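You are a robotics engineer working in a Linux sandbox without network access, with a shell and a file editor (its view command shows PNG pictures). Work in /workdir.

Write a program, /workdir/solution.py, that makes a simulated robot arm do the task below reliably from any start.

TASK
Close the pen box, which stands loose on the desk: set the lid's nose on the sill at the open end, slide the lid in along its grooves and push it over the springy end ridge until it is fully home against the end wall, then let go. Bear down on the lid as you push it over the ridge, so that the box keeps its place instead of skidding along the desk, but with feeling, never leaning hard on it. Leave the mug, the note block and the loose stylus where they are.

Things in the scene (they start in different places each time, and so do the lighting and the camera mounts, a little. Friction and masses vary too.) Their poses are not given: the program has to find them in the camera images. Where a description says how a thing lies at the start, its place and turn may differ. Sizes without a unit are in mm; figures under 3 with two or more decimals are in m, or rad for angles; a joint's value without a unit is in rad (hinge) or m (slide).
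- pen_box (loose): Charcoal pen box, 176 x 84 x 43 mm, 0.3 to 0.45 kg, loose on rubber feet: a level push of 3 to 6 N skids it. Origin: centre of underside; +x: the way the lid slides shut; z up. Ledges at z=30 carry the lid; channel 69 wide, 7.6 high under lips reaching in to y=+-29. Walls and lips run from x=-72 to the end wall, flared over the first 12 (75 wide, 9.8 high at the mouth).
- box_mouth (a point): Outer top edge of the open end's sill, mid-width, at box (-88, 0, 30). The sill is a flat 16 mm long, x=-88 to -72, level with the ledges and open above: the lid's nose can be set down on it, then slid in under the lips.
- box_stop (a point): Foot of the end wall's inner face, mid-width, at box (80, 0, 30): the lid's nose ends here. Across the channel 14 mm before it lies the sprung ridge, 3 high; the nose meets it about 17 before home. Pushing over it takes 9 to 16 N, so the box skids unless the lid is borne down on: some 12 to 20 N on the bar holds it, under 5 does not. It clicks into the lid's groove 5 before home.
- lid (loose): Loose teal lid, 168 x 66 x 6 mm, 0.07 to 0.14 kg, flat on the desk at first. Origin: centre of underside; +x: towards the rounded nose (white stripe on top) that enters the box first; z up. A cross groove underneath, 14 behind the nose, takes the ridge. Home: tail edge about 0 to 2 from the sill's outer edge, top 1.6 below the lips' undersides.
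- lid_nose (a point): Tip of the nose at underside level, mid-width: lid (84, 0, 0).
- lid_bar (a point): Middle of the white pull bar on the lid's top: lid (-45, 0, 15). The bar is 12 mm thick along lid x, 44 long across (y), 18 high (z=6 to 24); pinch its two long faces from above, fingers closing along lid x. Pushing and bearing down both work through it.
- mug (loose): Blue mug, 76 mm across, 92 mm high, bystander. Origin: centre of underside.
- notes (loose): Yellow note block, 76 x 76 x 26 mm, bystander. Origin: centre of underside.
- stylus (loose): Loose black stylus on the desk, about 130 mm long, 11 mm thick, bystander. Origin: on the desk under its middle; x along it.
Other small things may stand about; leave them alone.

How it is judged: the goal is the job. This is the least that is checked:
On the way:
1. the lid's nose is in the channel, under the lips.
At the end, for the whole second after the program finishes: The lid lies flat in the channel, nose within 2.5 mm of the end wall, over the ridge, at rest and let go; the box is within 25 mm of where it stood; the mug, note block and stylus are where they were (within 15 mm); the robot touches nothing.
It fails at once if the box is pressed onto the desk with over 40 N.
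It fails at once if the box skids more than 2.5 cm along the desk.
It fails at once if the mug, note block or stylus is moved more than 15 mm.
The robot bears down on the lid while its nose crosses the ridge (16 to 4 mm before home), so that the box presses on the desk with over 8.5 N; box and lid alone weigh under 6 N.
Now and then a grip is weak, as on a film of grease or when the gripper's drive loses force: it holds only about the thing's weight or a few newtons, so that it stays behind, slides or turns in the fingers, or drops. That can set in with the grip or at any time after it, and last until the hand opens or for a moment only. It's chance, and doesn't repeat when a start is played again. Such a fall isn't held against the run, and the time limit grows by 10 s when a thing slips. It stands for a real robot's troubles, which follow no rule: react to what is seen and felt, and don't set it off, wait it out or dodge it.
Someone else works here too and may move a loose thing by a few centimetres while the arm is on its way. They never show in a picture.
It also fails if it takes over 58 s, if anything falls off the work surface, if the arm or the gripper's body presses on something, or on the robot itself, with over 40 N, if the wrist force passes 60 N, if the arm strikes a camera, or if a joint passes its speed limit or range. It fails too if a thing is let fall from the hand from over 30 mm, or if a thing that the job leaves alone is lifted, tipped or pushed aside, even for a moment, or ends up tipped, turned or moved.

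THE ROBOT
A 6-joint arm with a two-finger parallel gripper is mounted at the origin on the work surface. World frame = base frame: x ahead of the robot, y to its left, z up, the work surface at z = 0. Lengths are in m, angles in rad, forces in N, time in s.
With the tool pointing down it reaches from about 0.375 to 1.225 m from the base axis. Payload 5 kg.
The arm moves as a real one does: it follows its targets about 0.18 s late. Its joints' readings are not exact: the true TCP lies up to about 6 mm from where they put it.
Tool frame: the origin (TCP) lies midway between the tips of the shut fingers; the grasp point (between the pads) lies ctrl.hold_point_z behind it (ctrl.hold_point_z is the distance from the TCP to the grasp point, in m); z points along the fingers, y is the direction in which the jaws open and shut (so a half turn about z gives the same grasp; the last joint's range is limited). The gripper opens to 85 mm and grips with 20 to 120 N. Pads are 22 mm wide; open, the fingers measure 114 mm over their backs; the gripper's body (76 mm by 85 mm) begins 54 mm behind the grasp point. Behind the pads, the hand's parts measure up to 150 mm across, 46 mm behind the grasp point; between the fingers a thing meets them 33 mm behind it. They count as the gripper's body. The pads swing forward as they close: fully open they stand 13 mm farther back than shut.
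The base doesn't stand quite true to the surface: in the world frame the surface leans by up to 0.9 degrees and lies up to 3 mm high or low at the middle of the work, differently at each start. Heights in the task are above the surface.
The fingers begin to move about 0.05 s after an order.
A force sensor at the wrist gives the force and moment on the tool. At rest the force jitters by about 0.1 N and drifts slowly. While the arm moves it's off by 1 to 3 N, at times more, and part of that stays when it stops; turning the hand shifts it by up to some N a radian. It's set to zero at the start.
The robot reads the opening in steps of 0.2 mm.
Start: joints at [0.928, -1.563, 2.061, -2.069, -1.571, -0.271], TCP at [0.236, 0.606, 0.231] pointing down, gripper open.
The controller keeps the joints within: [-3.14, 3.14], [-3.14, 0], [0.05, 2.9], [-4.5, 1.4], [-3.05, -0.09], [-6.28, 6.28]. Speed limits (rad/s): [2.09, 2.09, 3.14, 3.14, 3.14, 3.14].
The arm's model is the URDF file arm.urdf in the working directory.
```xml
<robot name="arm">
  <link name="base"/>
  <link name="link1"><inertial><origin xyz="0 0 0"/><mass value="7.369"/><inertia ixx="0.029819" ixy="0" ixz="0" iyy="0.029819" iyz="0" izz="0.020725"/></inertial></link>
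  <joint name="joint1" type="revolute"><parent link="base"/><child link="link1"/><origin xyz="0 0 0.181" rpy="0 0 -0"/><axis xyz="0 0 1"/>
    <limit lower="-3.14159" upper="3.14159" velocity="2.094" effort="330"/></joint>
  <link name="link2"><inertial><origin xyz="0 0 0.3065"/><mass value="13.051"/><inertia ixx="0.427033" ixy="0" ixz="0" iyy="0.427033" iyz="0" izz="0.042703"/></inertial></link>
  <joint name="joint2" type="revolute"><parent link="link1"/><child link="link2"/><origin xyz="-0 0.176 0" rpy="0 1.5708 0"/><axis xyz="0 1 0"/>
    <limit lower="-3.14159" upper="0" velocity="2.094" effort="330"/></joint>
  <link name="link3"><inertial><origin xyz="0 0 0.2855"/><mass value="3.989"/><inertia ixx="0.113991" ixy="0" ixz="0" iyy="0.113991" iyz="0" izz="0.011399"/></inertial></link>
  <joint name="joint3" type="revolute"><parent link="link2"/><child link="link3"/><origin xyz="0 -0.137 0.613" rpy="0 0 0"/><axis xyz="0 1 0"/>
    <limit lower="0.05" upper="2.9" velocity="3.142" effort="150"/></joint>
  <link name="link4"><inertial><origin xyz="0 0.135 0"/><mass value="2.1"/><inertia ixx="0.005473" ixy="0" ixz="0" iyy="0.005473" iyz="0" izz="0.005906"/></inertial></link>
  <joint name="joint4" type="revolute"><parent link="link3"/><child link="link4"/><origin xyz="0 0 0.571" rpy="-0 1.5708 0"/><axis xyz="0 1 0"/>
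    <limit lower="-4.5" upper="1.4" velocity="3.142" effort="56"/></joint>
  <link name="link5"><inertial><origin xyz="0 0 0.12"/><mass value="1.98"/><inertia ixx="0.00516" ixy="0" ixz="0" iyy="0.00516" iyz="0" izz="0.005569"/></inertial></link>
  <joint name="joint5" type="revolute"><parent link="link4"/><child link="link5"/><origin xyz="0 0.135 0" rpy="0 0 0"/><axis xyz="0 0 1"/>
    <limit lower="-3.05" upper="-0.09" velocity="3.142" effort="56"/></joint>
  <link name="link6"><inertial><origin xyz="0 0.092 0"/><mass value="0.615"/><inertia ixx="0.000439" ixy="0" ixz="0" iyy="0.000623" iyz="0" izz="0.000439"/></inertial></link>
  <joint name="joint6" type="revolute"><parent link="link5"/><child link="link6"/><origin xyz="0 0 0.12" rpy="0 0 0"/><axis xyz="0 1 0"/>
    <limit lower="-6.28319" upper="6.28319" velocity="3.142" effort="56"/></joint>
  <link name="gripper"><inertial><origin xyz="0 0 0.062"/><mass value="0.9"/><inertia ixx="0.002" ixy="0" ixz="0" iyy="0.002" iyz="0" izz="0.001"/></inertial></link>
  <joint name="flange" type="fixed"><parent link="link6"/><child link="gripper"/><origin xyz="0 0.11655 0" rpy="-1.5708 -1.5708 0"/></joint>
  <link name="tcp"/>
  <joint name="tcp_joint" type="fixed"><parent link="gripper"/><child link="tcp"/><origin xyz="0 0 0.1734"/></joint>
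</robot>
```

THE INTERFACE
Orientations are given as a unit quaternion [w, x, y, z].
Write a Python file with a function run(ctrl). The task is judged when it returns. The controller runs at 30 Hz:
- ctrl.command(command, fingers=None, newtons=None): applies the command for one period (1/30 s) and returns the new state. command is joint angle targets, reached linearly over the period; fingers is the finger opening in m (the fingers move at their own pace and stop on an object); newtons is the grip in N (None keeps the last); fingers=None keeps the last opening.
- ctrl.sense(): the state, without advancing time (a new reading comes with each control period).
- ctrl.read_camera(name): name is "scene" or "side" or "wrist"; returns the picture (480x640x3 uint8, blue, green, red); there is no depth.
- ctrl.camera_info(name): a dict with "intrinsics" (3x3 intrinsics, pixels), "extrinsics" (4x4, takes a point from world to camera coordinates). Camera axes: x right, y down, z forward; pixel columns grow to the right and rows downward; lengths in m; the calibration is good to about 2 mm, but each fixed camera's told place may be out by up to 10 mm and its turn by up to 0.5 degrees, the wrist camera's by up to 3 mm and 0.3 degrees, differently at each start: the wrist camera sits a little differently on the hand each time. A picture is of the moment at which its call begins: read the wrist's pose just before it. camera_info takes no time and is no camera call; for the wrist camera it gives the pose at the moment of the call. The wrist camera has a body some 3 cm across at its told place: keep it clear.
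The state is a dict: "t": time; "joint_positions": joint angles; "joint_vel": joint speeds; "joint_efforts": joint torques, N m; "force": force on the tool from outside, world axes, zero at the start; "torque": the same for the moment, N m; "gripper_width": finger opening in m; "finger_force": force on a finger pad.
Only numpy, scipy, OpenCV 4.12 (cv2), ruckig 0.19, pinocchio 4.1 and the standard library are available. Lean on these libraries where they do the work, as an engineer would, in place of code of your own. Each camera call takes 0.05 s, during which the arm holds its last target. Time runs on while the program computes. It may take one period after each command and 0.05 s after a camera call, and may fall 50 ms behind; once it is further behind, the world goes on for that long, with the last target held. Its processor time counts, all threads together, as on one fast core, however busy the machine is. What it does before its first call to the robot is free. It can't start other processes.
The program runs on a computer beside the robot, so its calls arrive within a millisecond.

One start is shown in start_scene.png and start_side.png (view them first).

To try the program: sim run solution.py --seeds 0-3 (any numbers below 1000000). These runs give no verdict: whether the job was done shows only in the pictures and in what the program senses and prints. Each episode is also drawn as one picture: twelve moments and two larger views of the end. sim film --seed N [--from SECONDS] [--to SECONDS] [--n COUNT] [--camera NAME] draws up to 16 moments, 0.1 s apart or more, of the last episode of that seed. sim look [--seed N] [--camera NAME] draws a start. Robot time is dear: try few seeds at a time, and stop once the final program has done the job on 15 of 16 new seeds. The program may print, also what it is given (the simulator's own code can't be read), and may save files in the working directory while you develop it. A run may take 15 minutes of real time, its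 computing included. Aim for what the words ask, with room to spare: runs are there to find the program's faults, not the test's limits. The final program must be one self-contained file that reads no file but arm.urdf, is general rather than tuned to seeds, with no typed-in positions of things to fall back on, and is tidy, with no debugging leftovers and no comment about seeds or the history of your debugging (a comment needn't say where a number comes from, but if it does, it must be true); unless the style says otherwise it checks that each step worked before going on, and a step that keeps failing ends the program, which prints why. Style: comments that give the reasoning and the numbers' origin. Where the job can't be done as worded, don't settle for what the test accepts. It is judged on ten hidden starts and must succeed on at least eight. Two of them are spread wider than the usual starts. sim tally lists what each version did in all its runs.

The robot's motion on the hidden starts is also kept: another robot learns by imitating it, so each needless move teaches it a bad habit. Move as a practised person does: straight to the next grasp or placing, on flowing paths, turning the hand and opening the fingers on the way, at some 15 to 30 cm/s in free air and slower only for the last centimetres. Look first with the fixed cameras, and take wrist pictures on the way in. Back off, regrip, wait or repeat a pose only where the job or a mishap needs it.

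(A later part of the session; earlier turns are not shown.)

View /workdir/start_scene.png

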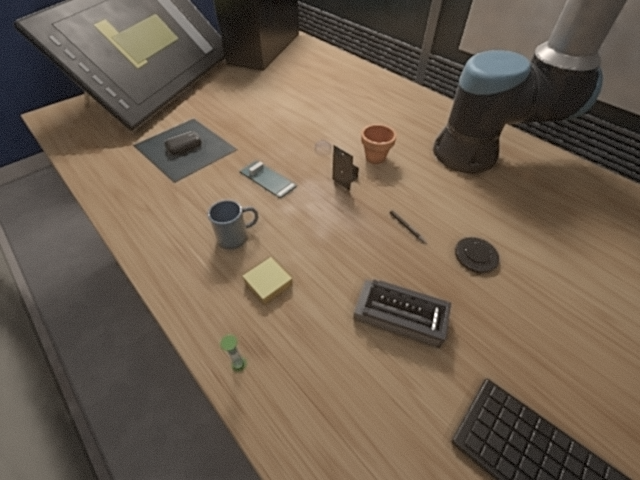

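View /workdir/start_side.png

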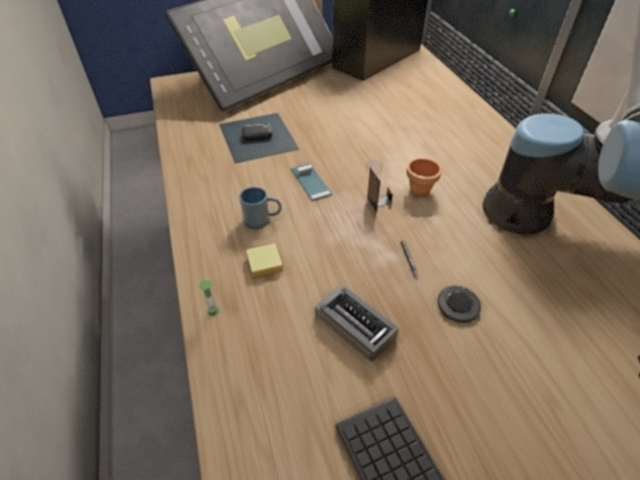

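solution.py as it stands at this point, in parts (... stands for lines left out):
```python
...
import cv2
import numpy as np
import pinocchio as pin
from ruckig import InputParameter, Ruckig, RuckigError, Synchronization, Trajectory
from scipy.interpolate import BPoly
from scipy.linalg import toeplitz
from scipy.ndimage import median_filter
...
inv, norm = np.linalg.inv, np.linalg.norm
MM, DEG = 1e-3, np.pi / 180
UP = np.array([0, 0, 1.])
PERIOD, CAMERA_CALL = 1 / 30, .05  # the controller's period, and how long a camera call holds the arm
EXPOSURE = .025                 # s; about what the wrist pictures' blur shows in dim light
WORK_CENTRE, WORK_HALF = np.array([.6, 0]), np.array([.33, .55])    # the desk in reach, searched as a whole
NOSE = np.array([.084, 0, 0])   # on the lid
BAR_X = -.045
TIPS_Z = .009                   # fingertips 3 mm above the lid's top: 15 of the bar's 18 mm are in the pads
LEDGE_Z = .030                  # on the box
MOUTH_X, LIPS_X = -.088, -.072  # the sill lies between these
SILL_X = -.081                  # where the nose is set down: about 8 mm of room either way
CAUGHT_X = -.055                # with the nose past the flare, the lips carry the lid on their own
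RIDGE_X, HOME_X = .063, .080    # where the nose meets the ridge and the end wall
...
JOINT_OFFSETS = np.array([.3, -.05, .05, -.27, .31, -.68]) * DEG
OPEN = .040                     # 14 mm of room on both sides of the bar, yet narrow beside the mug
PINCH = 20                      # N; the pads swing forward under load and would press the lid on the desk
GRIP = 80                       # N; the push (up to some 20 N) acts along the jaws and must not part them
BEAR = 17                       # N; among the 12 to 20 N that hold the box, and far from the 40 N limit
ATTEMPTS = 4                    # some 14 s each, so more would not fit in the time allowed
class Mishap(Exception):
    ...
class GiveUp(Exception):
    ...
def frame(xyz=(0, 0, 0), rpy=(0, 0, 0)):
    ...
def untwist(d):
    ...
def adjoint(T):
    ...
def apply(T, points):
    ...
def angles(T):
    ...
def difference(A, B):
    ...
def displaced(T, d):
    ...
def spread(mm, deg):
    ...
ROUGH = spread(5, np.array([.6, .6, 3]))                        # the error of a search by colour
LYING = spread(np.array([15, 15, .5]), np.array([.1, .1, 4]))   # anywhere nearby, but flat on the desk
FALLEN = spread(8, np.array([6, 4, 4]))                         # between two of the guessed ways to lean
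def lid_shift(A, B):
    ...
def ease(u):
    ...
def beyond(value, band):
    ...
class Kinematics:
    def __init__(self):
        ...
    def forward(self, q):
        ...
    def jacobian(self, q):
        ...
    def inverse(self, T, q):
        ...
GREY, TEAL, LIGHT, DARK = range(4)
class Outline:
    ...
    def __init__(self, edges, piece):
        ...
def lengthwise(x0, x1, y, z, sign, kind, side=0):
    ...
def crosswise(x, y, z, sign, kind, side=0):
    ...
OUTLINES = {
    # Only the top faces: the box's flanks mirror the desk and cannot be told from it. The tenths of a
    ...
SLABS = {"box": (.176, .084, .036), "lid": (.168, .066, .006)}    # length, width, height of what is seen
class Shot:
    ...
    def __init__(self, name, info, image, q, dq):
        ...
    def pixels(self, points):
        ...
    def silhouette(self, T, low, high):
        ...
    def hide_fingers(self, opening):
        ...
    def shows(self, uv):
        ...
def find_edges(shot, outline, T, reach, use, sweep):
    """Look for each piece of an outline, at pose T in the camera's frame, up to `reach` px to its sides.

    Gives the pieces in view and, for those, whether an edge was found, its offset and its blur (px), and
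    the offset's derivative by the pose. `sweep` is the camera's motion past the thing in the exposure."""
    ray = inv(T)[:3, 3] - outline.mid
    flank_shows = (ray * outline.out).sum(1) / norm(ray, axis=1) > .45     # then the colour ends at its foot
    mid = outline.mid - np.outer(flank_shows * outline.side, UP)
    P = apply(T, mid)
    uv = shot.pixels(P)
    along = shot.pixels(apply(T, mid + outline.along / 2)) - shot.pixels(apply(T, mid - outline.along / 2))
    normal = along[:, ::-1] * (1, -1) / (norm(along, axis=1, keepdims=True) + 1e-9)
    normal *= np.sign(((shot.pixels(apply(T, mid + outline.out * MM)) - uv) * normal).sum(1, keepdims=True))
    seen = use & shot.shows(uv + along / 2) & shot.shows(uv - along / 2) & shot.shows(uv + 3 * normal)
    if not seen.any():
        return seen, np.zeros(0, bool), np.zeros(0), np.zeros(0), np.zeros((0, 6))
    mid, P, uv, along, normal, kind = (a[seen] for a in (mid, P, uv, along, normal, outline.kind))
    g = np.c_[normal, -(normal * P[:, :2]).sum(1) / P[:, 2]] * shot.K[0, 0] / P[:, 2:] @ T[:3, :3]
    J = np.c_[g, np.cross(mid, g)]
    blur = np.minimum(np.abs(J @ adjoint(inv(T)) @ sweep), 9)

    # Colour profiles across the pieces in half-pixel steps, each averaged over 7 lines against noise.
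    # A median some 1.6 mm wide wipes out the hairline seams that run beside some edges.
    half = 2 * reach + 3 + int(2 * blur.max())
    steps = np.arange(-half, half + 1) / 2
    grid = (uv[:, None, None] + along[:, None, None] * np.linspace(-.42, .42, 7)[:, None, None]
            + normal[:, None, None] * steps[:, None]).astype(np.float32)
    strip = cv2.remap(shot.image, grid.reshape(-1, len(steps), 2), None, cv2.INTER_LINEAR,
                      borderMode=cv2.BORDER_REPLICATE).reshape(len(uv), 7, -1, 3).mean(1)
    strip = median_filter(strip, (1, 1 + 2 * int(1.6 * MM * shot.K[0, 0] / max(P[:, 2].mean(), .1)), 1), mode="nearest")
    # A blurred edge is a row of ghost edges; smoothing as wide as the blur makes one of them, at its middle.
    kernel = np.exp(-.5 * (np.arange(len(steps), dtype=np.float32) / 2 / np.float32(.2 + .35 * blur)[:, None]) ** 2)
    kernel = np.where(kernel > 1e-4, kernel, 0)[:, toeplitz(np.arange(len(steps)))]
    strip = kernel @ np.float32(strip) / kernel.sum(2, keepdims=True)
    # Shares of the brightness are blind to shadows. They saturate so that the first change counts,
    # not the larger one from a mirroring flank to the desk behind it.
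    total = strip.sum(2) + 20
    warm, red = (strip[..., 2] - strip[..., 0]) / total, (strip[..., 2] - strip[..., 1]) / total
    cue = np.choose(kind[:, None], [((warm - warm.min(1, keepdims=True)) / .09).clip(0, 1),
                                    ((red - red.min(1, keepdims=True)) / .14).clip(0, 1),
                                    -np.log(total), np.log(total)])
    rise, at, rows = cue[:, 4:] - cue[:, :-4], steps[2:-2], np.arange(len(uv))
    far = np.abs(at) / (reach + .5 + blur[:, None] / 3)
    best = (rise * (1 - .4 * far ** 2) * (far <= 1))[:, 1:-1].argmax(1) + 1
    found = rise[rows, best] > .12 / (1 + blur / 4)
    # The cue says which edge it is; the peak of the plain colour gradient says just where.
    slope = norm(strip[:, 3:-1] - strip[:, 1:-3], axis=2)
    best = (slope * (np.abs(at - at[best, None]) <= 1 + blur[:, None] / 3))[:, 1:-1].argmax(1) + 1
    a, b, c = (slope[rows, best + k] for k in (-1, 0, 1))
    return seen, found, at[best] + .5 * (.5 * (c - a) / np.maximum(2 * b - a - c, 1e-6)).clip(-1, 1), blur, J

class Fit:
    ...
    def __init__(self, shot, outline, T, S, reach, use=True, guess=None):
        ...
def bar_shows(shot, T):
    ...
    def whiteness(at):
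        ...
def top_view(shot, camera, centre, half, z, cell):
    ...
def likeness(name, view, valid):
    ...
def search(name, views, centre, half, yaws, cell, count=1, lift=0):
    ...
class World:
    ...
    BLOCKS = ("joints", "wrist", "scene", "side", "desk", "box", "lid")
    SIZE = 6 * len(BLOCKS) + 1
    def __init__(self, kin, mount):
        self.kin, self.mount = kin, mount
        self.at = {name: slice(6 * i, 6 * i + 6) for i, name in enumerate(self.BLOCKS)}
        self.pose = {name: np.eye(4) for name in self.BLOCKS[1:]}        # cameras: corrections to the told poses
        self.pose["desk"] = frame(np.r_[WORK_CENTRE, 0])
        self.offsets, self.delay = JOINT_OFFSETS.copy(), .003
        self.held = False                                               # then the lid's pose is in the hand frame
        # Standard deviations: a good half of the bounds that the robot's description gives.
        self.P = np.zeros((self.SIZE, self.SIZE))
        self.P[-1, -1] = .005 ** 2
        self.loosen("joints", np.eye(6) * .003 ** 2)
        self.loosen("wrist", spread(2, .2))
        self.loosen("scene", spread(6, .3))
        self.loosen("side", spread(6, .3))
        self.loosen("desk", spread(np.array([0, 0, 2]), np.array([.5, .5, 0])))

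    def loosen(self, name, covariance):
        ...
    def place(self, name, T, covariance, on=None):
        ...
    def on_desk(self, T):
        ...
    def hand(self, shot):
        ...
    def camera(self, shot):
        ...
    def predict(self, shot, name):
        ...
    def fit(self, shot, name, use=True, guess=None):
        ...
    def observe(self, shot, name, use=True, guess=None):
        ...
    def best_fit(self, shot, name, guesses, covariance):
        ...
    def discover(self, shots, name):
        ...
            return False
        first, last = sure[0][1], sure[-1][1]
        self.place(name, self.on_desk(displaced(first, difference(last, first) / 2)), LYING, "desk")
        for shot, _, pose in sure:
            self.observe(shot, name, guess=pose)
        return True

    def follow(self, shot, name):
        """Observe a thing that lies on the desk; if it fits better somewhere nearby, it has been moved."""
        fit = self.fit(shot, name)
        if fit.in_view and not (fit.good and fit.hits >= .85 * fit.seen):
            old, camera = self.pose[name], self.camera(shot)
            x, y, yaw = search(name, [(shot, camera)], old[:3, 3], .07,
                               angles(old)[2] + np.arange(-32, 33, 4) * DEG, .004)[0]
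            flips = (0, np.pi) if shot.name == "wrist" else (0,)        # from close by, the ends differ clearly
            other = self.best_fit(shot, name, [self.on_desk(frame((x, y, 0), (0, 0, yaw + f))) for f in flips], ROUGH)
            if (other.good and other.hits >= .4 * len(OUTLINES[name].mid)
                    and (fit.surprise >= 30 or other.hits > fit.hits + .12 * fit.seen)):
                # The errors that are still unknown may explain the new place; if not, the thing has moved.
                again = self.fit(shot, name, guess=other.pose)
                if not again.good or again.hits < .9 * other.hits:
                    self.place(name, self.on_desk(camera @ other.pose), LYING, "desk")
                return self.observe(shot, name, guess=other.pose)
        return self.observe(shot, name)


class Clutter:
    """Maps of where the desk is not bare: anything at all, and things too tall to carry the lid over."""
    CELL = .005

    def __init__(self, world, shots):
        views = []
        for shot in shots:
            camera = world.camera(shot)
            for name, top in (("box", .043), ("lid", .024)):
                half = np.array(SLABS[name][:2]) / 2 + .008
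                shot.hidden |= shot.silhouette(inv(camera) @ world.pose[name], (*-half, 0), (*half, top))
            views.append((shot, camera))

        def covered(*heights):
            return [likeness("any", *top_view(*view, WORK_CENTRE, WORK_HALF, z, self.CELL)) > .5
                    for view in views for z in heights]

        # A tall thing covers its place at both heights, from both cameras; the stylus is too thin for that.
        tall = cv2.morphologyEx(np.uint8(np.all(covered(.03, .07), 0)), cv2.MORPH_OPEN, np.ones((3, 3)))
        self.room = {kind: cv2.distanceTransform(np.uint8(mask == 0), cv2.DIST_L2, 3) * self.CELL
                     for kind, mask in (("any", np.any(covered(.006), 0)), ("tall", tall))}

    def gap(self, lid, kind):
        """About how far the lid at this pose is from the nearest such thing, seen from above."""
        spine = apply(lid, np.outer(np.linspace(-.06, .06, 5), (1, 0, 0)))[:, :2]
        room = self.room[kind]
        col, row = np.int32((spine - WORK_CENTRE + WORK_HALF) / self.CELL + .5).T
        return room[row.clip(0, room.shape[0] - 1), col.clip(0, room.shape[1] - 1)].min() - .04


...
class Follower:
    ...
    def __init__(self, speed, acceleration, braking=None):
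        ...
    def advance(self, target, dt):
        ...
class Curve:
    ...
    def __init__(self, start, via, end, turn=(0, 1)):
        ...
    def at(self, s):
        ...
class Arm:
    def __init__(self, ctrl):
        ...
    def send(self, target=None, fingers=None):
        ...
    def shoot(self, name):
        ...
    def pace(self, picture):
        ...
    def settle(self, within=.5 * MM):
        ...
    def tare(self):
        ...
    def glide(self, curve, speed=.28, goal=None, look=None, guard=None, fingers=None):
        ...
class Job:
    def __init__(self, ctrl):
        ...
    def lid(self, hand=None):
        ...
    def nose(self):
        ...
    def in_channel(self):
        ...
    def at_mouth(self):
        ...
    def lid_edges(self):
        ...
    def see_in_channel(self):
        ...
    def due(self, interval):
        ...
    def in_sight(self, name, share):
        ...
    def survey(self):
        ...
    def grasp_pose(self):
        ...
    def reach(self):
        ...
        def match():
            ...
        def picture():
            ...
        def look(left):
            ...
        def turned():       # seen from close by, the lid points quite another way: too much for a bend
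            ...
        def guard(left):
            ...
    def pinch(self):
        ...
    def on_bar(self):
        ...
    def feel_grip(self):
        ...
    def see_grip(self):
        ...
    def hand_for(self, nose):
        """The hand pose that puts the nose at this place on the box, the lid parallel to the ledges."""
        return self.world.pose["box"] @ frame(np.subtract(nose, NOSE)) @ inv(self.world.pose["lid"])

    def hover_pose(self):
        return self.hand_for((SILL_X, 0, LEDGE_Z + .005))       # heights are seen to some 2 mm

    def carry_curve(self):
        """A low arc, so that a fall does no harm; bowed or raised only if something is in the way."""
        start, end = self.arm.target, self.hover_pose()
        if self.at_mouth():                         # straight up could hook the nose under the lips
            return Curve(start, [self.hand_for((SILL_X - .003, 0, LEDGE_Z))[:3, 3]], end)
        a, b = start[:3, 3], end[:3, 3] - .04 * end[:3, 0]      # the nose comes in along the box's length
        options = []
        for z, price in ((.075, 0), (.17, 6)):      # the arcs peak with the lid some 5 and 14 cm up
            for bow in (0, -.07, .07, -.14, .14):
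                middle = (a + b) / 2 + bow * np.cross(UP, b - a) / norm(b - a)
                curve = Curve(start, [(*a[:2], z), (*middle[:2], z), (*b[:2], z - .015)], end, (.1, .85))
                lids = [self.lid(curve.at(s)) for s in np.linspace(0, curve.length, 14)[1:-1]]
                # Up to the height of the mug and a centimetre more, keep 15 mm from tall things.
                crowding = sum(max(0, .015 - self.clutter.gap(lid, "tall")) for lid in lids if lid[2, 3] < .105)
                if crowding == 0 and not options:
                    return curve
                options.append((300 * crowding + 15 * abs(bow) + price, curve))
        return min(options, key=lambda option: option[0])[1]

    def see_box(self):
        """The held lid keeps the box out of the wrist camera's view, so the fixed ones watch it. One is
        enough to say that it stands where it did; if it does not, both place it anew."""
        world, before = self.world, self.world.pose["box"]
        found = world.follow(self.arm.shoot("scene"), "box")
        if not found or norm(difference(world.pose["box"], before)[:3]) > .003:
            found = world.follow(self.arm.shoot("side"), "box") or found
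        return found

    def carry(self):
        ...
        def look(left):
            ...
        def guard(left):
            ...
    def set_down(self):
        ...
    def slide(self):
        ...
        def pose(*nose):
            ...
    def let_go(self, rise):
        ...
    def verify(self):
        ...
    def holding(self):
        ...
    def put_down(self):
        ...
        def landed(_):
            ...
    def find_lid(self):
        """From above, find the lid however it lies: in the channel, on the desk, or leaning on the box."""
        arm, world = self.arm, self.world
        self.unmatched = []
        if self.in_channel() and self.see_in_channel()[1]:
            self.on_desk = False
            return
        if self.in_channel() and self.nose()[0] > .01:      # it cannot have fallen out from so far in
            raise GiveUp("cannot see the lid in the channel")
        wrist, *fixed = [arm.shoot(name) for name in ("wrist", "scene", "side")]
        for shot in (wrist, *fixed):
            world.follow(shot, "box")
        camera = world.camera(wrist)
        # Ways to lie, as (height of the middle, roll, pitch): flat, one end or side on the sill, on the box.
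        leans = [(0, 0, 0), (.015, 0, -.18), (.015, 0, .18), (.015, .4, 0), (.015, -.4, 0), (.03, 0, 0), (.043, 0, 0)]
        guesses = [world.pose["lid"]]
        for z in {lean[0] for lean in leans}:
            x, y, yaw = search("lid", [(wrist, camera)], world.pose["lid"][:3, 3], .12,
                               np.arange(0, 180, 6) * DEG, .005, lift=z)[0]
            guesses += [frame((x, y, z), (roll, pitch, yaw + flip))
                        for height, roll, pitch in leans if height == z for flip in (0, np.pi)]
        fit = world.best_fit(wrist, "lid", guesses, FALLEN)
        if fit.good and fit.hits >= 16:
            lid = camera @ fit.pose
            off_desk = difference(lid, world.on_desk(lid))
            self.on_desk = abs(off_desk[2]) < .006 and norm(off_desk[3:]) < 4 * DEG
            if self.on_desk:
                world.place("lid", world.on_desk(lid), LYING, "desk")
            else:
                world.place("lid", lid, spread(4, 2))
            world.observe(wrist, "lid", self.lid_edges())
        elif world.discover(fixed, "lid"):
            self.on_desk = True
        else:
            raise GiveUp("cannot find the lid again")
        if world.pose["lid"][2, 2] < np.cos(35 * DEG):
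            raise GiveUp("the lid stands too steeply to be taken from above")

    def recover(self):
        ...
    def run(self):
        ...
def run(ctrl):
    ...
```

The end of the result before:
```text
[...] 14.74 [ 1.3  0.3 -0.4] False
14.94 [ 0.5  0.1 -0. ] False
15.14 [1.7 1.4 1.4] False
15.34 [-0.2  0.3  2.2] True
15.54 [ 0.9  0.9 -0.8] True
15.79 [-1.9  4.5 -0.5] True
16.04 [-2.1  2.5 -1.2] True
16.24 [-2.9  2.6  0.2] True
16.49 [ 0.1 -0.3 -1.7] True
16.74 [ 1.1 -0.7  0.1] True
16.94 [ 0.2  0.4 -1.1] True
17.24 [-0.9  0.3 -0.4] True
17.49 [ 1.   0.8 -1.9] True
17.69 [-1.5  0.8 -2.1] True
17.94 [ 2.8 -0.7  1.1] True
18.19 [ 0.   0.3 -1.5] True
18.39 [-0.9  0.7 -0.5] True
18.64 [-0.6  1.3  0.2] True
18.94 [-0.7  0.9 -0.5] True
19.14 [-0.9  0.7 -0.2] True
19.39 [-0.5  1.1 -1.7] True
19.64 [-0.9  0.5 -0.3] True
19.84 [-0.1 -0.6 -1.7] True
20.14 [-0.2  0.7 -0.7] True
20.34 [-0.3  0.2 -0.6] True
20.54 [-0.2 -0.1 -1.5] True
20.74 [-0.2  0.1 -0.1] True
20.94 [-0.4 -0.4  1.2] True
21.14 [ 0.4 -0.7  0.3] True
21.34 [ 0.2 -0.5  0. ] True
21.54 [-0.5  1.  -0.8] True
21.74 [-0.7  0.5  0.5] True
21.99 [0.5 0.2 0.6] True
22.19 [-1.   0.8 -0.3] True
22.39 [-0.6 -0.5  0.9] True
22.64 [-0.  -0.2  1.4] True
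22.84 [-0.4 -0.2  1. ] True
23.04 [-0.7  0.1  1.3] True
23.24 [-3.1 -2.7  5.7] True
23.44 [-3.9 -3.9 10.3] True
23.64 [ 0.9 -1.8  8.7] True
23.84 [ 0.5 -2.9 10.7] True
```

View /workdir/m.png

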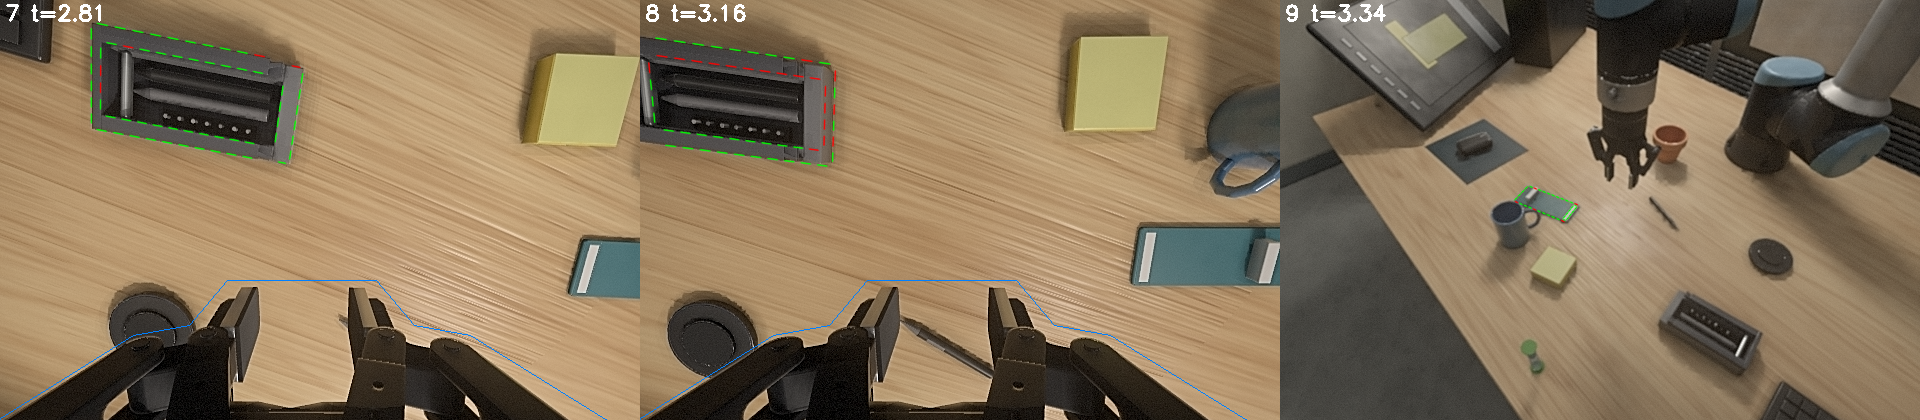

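```bash
cd /workdir && cat > t7.py <<'E'
from solution import *
import pickle,glob,os,sys
kin=Kinematics();ims=[]
fs=sorted(glob.glob('d/r*.pkl'),key=os.path.getmtime)[::-1][:12]
for f in fs:
    L=pickle.load(open(f,'rb'))
    sh=lambda i:Shot(L['shots'][i]['name'],dict(intrinsics=L['shots'][i]['K'],extrinsics=inv(L['shots'][i]['told'])),L['shots'][i]['image'],L['shots'][i]['q'],np.zeros(6))
    w=World(kin,inv(kin.forward(L['shots'][0]['q']))@L['shots'][0]['told']);S=[sh(1),sh(2)]
    for n in('box','lid'): w.discover(S,n)
    v,_=top_view(S[0],w.camera(S[0]),WORK_CENTRE,WORK_HALF,.046,.0025)
    c=Clutter(w,S);views=[(s,w.camera(s)) for s in S]
    v=v.astype('u1').copy()
    for hs,col in(((.03,.07),(0,0,255)),((.03,.085),(0,255,0))):
        m=np.all([likeness("any",*top_view(*vw,WORK_CENTRE,WORK_HALF,z,.005))>.5 for vw in views for z in hs],0)
        m=cv2.morphologyEx(np.uint8(m),cv2.MORPH_OPEN,np.ones((3,3)))
        m=cv2.resize(m,v.shape[1::-1],interpolation=0)
        cv2.drawContours(v,cv2.findContours(m,0,2)[0],-1,col)
    ims.append(v.transpose(1,0,2)[::-1,::-1])
cv2.imwrite('m.png',np.vstack([np.hstack(ims[i:i+4]) for i in range(0,12,4)]))
E
python3 t7.py
```

View /workdir/m.png

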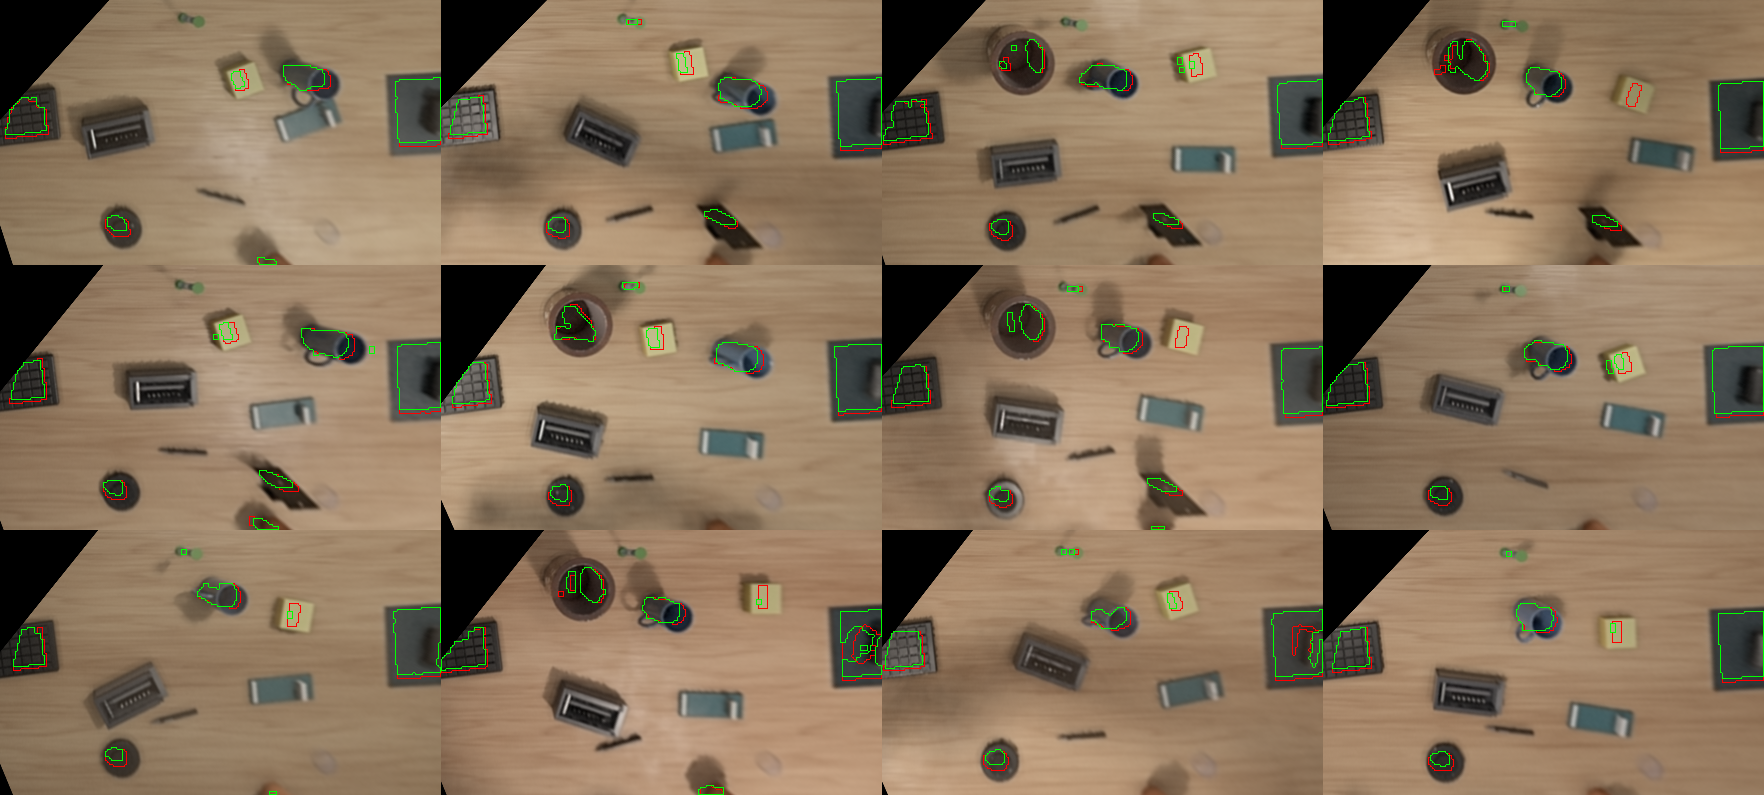

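```bash
cd /workdir && cat > e.py <<'E'
exec(open('edlib.py').read())
rep('''    strip = median_filter(strip, (1, 1 + 2 * int(1.6 * MM * shot.K[0, 0] / max(P[:, 2].mean(), .1)), 1), mode="nearest")
''','''    seam = int(1.6 * MM * shot.K[0, 0] / max(P[:, 2].mean(), .1))
    strip = median_filter(strip, (1, 1 + 2 * seam, 1), mode="nearest")
''')
rep('''blur, J

class Fit''','''blur, J


class Fit''')
between('''        def covered(*heights):''','''    def gap(self''','''        def covered(*heights):      # 1 where covered, 0 where bare, in between where hidden
            return np.array([likeness("any", *top_view(*view, WORK_CENTRE, WORK_HALF, z, self.CELL))
                             for view in views for z in heights])

        # A tall thing covers its place at both heights, from both cameras; the stylus is too thin for that.
        layers = covered(.03, .07)
        tall = (layers.min(0) > 0) & ((layers == 1).sum(0) >= 2)
        tall = cv2.morphologyEx(np.uint8(tall), cv2.MORPH_OPEN, np.ones((3, 3)))
        self.room = {kind: cv2.distanceTransform(np.uint8(mask == 0), cv2.DIST_L2, 3) * self.CELL
                     for kind, mask in (("any", covered(.006).max(0) == 1), ("tall", tall))}

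''')
between('''    def carry_curve(self):''','''    def see_box(self):''','''    def crowding(self, lid):
        """How far the lid at this pose cuts into the room that the box and the tall things need."""
        x, y, z = apply(inv(self.world.pose["box"]) @ lid, OUTLINES["lid"].mid * (1, 1, 0)).T
        top = np.where(x > LIPS_X - .004, .05, LEDGE_Z + .003)
        over_box = (np.abs(x) < .098) & (np.abs(y) < .052)                      # with 10 mm to spare
        depth = 3 * np.max((top - z) * over_box, initial=0)                     # a sure knock counts for more
        if z.min() < .105:                          # the mug's height and a centimetre more
            # The mug's handle is too thin for the map and reaches some 40 mm beyond what it shows.
            depth += max(0, .055 - self.clutter.gap(lid, "tall"))
        return depth

    def carry_curve(self):
        """A low arc, so that a fall does no harm; bowed or raised only if something is in the way."""
        start, end = self.arm.target, self.hover_pose()
        if self.at_mouth():                         # straight up could hook the nose under the lips
            return Curve(start, [self.hand_for((SILL_X - .003, 0, LEDGE_Z))[:3, 3]], end)
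        a, b = start[:3, 3], end[:3, 3] - .04 * end[:3, 0]      # the nose comes in along the box's length
        way, aside = b - a, np.cross(UP, b - a) / norm(b - a)
        # The arcs peak with the lid some 5, 8 and 14 cm up. Their prices are in the units of the crowding:
        # 1 is paid for going 2 cm of the way while 1 cm too close.
        options = sorted((price + 15 * abs(bow), z, bow) for z, price in ((.07, 0), (.105, 2), (.175, 6))
                         for bow in (0, -.06, .06, -.12, .12))
        best, least = None, np.inf
        for price, z, bow in options:
            if price >= least:
                break
            via = np.array([a, a + .15 * way + bow * aside, a + .65 * way + .5 * bow * aside, b])
            via[:, 2] = z, z, z, z - .012
            curve = Curve(start, via, end, (.1, .85))
            price += sum((self.crowding(self.lid(curve.at(s))) / .01) ** 2 for s in np.arange(.02, curve.length, .02))
            if price < least:
                best, least = curve, price
        return best

''')
rep('''        self.held = False                                               # then the lid's pose is in the hand frame
''','''        self.held = False                                               # then the lid's pose is in the hand frame
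        self.oriented = set()                                           # things whose two ends have been told apart
''')
between('''    def follow(self, shot, name):''','''class Clutter''','''    def follow(self, shot, name):
        """Observe a thing that lies on the desk; if it fits better somewhere nearby, it has been moved."""
        fit, pieces = self.fit(shot, name), len(OUTLINES[name].mid)
        if fit.in_view and not (fit.good and fit.hits >= .85 * fit.seen):
            old, camera = self.pose[name], self.camera(shot)
            x, y, yaw = search(name, [(shot, camera)], old[:3, 3], .07,
                               angles(old)[2] + np.arange(-32, 33, 4) * DEG, .004)[0]
            other = self.best_fit(shot, name, [self.on_desk(frame((x, y, 0), (0, 0, yaw)))], ROUGH)
            if shot.name == "wrist" and name not in self.oriented:
                # From close by the ends differ clearly, but only a view of the whole thing is believed.
                turned = self.best_fit(shot, name, [self.on_desk(frame((x, y, 0), (0, 0, yaw + np.pi)))], ROUGH)
                if turned.good and turned.hits >= max(.75 * pieces, other.hits + 2):
                    other = turned
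            if (other.good and other.hits >= .4 * pieces
                    and (fit.surprise >= 30 or other.hits > fit.hits + .12 * fit.seen)):
                # The errors that are still unknown may explain the new place; if not, the thing has moved.
                again = self.fit(shot, name, guess=other.pose)
                if not again.good or again.hits < .9 * other.hits:
                    self.place(name, self.on_desk(camera @ other.pose), LYING, "desk")
                return self.observe(shot, name, guess=other.pose)
        elif shot.name == "wrist" and fit.good and fit.hits >= .9 * pieces:
            self.oriented.add(name)
        return self.observe(shot, name)


''')
rep('''        self.unmatched = []
        if self.in_channel() and self.see''','''        self.unmatched = []
        world.oriented.discard("lid")
        if self.in_channel() and self.see''')
save()
E
python3 e.py && python3 rp.py solution | tail -22
cat > t8.py <<'E'
from solution import *
import solution,pickle,glob,os,sys,time
kin=Kinematics();ims=[]
fs=sorted(glob.glob('d/r*.pkl'),key=os.path.getmtime)[::-1][:20]
for f in fs:
    L=pickle.load(open(f,'rb'))
    sh=lambda i:Shot(L['shots'][i]['name'],dict(intrinsics=L['shots'][i]['K'],extrinsics=inv(L['shots'][i]['told'])),L['shots'][i]['image'],L['shots'][i]['q'],np.zeros(6))
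    w=World(kin,inv(kin.forward(L['shots'][0]['q']))@L['shots'][0]['told']);S=[sh(1),sh(2)]
    for n in('box','lid'): w.discover(S,n)
    v,_=top_view(S[0],w.camera(S[0]),WORK_CENTRE,WORK_HALF,.046,.0025);v=v.astype('u1').copy()
    j=Job.__new__(Job);j.world=w;j.clutter=c=Clutter(w,S)
    if len(sys.argv)>1 and '943763' in f: w.pose['lid']=frame((.5215,.3935,0),(0,0,-127*DEG))
    class A: pass
    j.arm=A();j.arm.target=j.arm.hand=j.grasp_pose();w.pose['lid']=inv(j.arm.hand)@w.pose['lid'];w.held=True
    t=time.time();cv=j.carry_curve();t=time.time()-t
    m=cv2.resize(np.uint8(c.room['tall']==0),v.shape[1::-1],interpolation=0);cv2.drawContours(v,cv2.findContours(m,0,2)[0],-1,(0,0,255))
    ls=[j.lid(cv.at(s)) for s in np.linspace(0,cv.length,9)]
    for l in ls: cv2.polylines(v,[np.int32((apply(l,[(.084,.033,0),(.084,-.033,0),(-.084,-.033,0),(-.084,.033,0)])[:,:2]-WORK_CENTRE+WORK_HALF)/.0025)],True,(0,255,0))
    print(f[3:9],f'{t*1e3:.0f} ms len {cv.length:.2f}',[int(l[2,3]*1e3) for l in ls],[int(c.gap(l,'tall')*1e3) for l in ls])
    ims.append(v.transpose(1,0,2)[::-1,::-1])
cv2.imwrite('m.png',np.vstack([np.hstack(ims[i:i+4]) for i in range(0,20,4)]))
E
python3 t8.py x | head -1; python3 t8.py
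```

View /workdir/m.png

```text
918210 [0.7 0.6 0.6 0.1] delay 1.6  3box
910949 [-1.2  1.8  2.3  0.2] delay 1.7 
912875 [-0.7 -0.4  0.4  0. ] delay 2.7 
889176 [-1.1  0.8 -0.1 -0.1] delay 2.9 
914404 [-0.7  0.  -1.  -0.1] delay 7.6 
940295 [ 1.2  0.5  1.8 -0.2] delay 3.9 
900927 [ 0.9 -0.2 -2.   0.2] delay -2.4 
931711 [ 0.7  0.3 -1.8  0.2] delay 2.8 
913010 [-1.   0.  -0.2 -0. ] delay 2.2 
892630 [0.3 0.5 0.5 0. ] delay 7.7 
915525 [ 0.4  1.  -1.  -0.2] delay -0.7 
901418 [1.  0.6 1.2 0.3] delay 5.5  5box 6box
923430 [-0.1  0.2 -0.1 -0.1] delay 1.0 
911126 [ 0.8  0.3 -1.  -0. ] delay 1.3 
926452 [-0.  -0.3 -0.5 -0.1] delay 1.0  h16
895572 [-0.8  0.3  0.4 -0.2] delay 1.8  h16
930945 [ 0.9 -0.1 -0.   0.1] delay -0.6 
941105 [ 2.   2.  -1.6  0.1] delay 5.1  12lid
943763 [-27.2  -0.4  -0.5  -0.6] delay 1.7  8box
mean [-1.3  0.4 -0.1 -0. ] rms [6.3, 0.75, 1.13, 0.2]
943763 50 ms len 0.58 [0, 70, 124, 148, 154, 151, 137, 102, 35] [-6, 2, 24, -5, 5, 57, 131, 69, 60]
943763 29 ms len 0.40 [0, 37, 51, 56, 56, 54, 51, 45, 35] [43, 56, 65, 79, 93, 76, 50, 41, 60]
941105 21 ms len 0.29 [0, 34, 51, 55, 56, 54, 50, 44, 35] [45, 50, 60, 69, 84, 65, 45, 45, 59]
930945 3 ms len 0.35 [-2, 37, 52, 56, 56, 54, 51, 45, 35] [78, 92, 82, 74, 79, 84, 93, 114, 124]
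895572 39 ms len 0.38 [0, 38, 52, 56, 56, 54, 50, 44, 34] [-11, 11, 44, 61, 50, 55, 69, 84, 108]
926452 2 ms len 0.22 [0, 27, 48, 55, 56, 53, 49, 43, 35] [74, 73, 79, 100, 104, 98, 84, 74, 71]
911126 3 ms len 0.31 [0, 36, 52, 56, 56, 54, 50, 44, 35] [155, 155, 160, 167, 181, 198, 165, 134, 101]
923430 2 ms len 0.26 [0, 31, 50, 55, 56, 54, 50, 44, 35] [108, 103, 93, 84, 74, 65, 64, 72, 86]
901418 3 ms len 0.32 [-1, 35, 51, 56, 56, 54, 50, 44, 34] [84, 84, 83, 88, 91, 74, 81, 88, 88]
915525 3 ms len 0.31 [0, 36, 51, 55, 56, 54, 50, 45, 35] [131, 127, 112, 95, 91, 93, 95, 83, 93]
892630 2 ms len 0.23 [0, 28, 48, 55, 56, 54, 50, 43, 35] [131, 131, 126, 114, 97, 79, 76, 77, 94]
913010 2 ms len 0.26 [0, 31, 50, 55, 56, 54, 50, 44, 35] [89, 93, 119, 150, 136, 114, 93, 93, 98]
931711 2 ms len 0.24 [0, 29, 50, 55, 56, 54, 49, 43, 35] [170, 172, 170, 160, 159, 151, 143, 138, 136]
900927 3 ms len 0.36 [0, 38, 52, 56, 56, 54, 50, 44, 35] [69, 79, 88, 108, 137, 160, 169, 127, 97]
940295 3 ms len 0.38 [0, 40, 52, 56, 56, 54, 50, 45, 35] [81, 100, 110, 103, 103, 98, 98, 93, 110]
914404 26 ms len 0.24 [0, 26, 44, 54, 56, 53, 49, 43, 34] [22, 31, 50, 66, 76, 92, 95, 98, 108]
889176 2 ms len 0.24 [0, 29, 49, 56, 56, 54, 50, 44, 36] [151, 153, 148, 138, 136, 140, 145, 155, 147]
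912875 2 ms len 0.23 [0, 28, 49, 55, 56, 53, 49, 43, 35] [84, 84, 88, 79, 69, 65, 69, 74, 91]
910949 3 ms len 0.30 [1, 36, 51, 55, 56, 54, 50, 44, 35] [138, 138, 143, 146, 160, 166, 166, 166, 176]
918210 2 ms len 0.20 [-1, 24, 46, 55, 56, 54, 49, 42, 34] [104, 104, 117, 144, 164, 151, 138, 131, 135]
915666 3 ms len 0.39 [0, 40, 52, 56, 56, 54, 50, 45, 34] [90, 105, 107, 93, 98, 97, 98, 95, 109]
```

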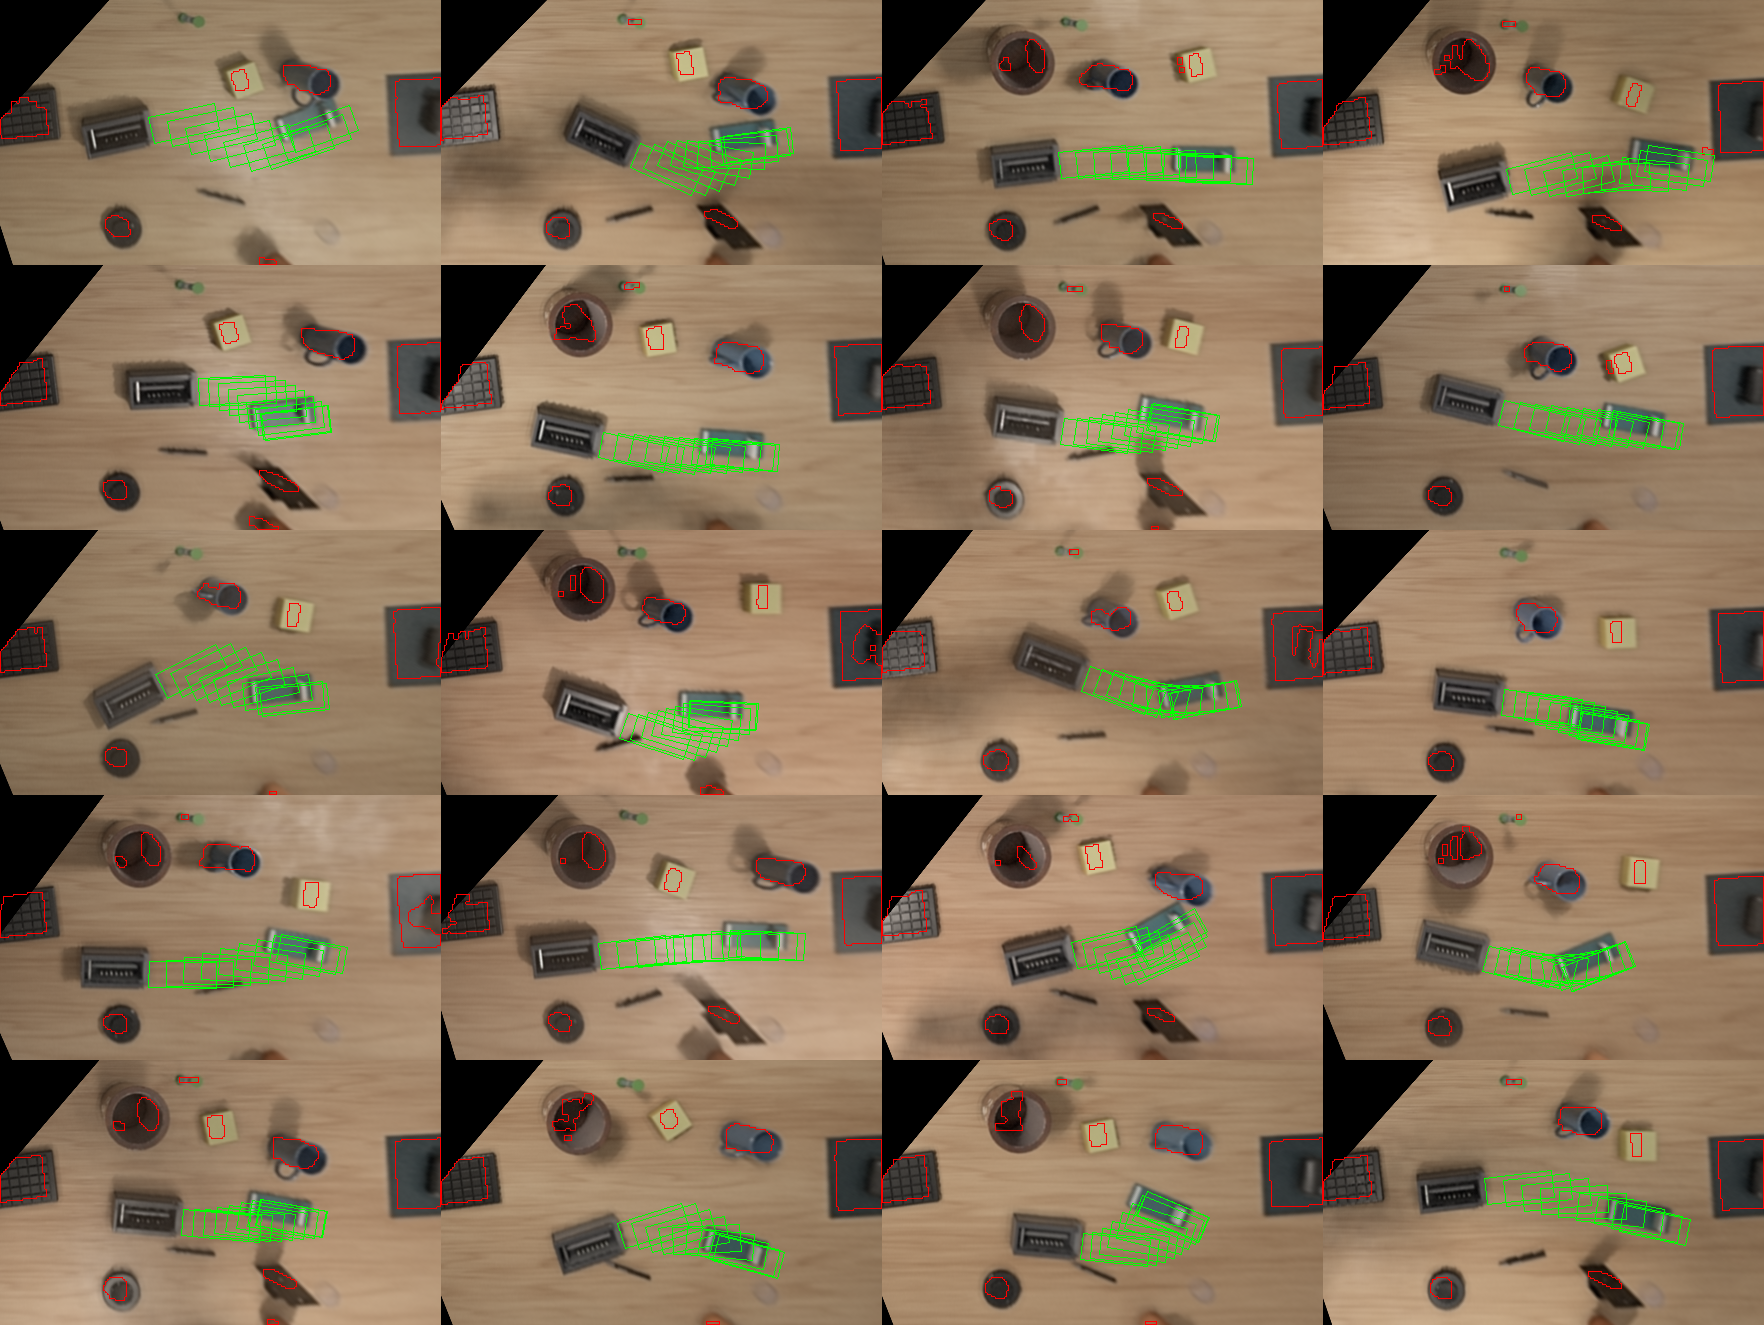

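```bash
cd /workdir && sed -i 's/((layers == 1).sum(0) >= 2)/((layers == 1).sum(0) >= 3)/' solution.py && python3 t8.py | head -5 && python3 - <<'E'
from solution import *
import pickle
L=pickle.load(open('d/r943763.pkl','rb'));k=Kinematics()
print((inv(k.forward(L['shots'][0]['q']))@L['shots'][0]['told'])[:3,3])
E
sim run solution.py --seeds 208-209; sim tally | tail -1
```

```text
943763 20 ms len 0.40 [0, 37, 51, 56, 56, 54, 51, 45, 35] [43, 56, 65, 79, 93, 76, 50, 41, 60]
941105 16 ms len 0.29 [0, 34, 51, 55, 56, 54, 50, 44, 35] [45, 50, 60, 69, 84, 65, 45, 45, 59]
930945 2 ms len 0.35 [-2, 37, 52, 56, 56, 54, 51, 45, 35] [78, 92, 82, 74, 79, 84, 93, 114, 124]
895572 47 ms len 0.38 [0, 38, 52, 56, 56, 54, 50, 44, 34] [17, 42, 89, 61, 50, 55, 69, 84, 108]
926452 2 ms len 0.22 [0, 27, 48, 55, 56, 53, 49, 43, 35] [74, 73, 79, 100, 104, 98, 84, 74, 71]
[-0.00841507 -0.07025853  0.14274898]
seed 208: ran (18.2 s, 0.18 s of it while the program computed)
  peaks (forces smoothed over 0.04 s; joint_speed as a share of its limit): {'wrist_N': 22.78, 'joint_speed': 0.28}
  printed:
    Closed: the nose is seen -0.0 mm from the end wall.
seed 209: ran (15.65 s, 0.15 s of it while the program computed)
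  peaks (forces smoothed over 0.04 s; joint_speed as a share of its limit): {'wrist_N': 25.89, 'joint_speed': 0.47}
  printed:
    Closed: the nose is seen -0.5 mm from the end wall.
seed 208 drawn, picture: /workdir/pics/film_71_208.png
seed 209 drawn, picture: /workdir/pics/film_71_209.png
2 run
version 10, solution.py as it stands: 2 runs, on seeds 208-209; peak wrist force 26 N, highest fall 0 mm, largest shift of a thing to be left alone 0 mm
```

View /workdir/pics/film_71_208.png

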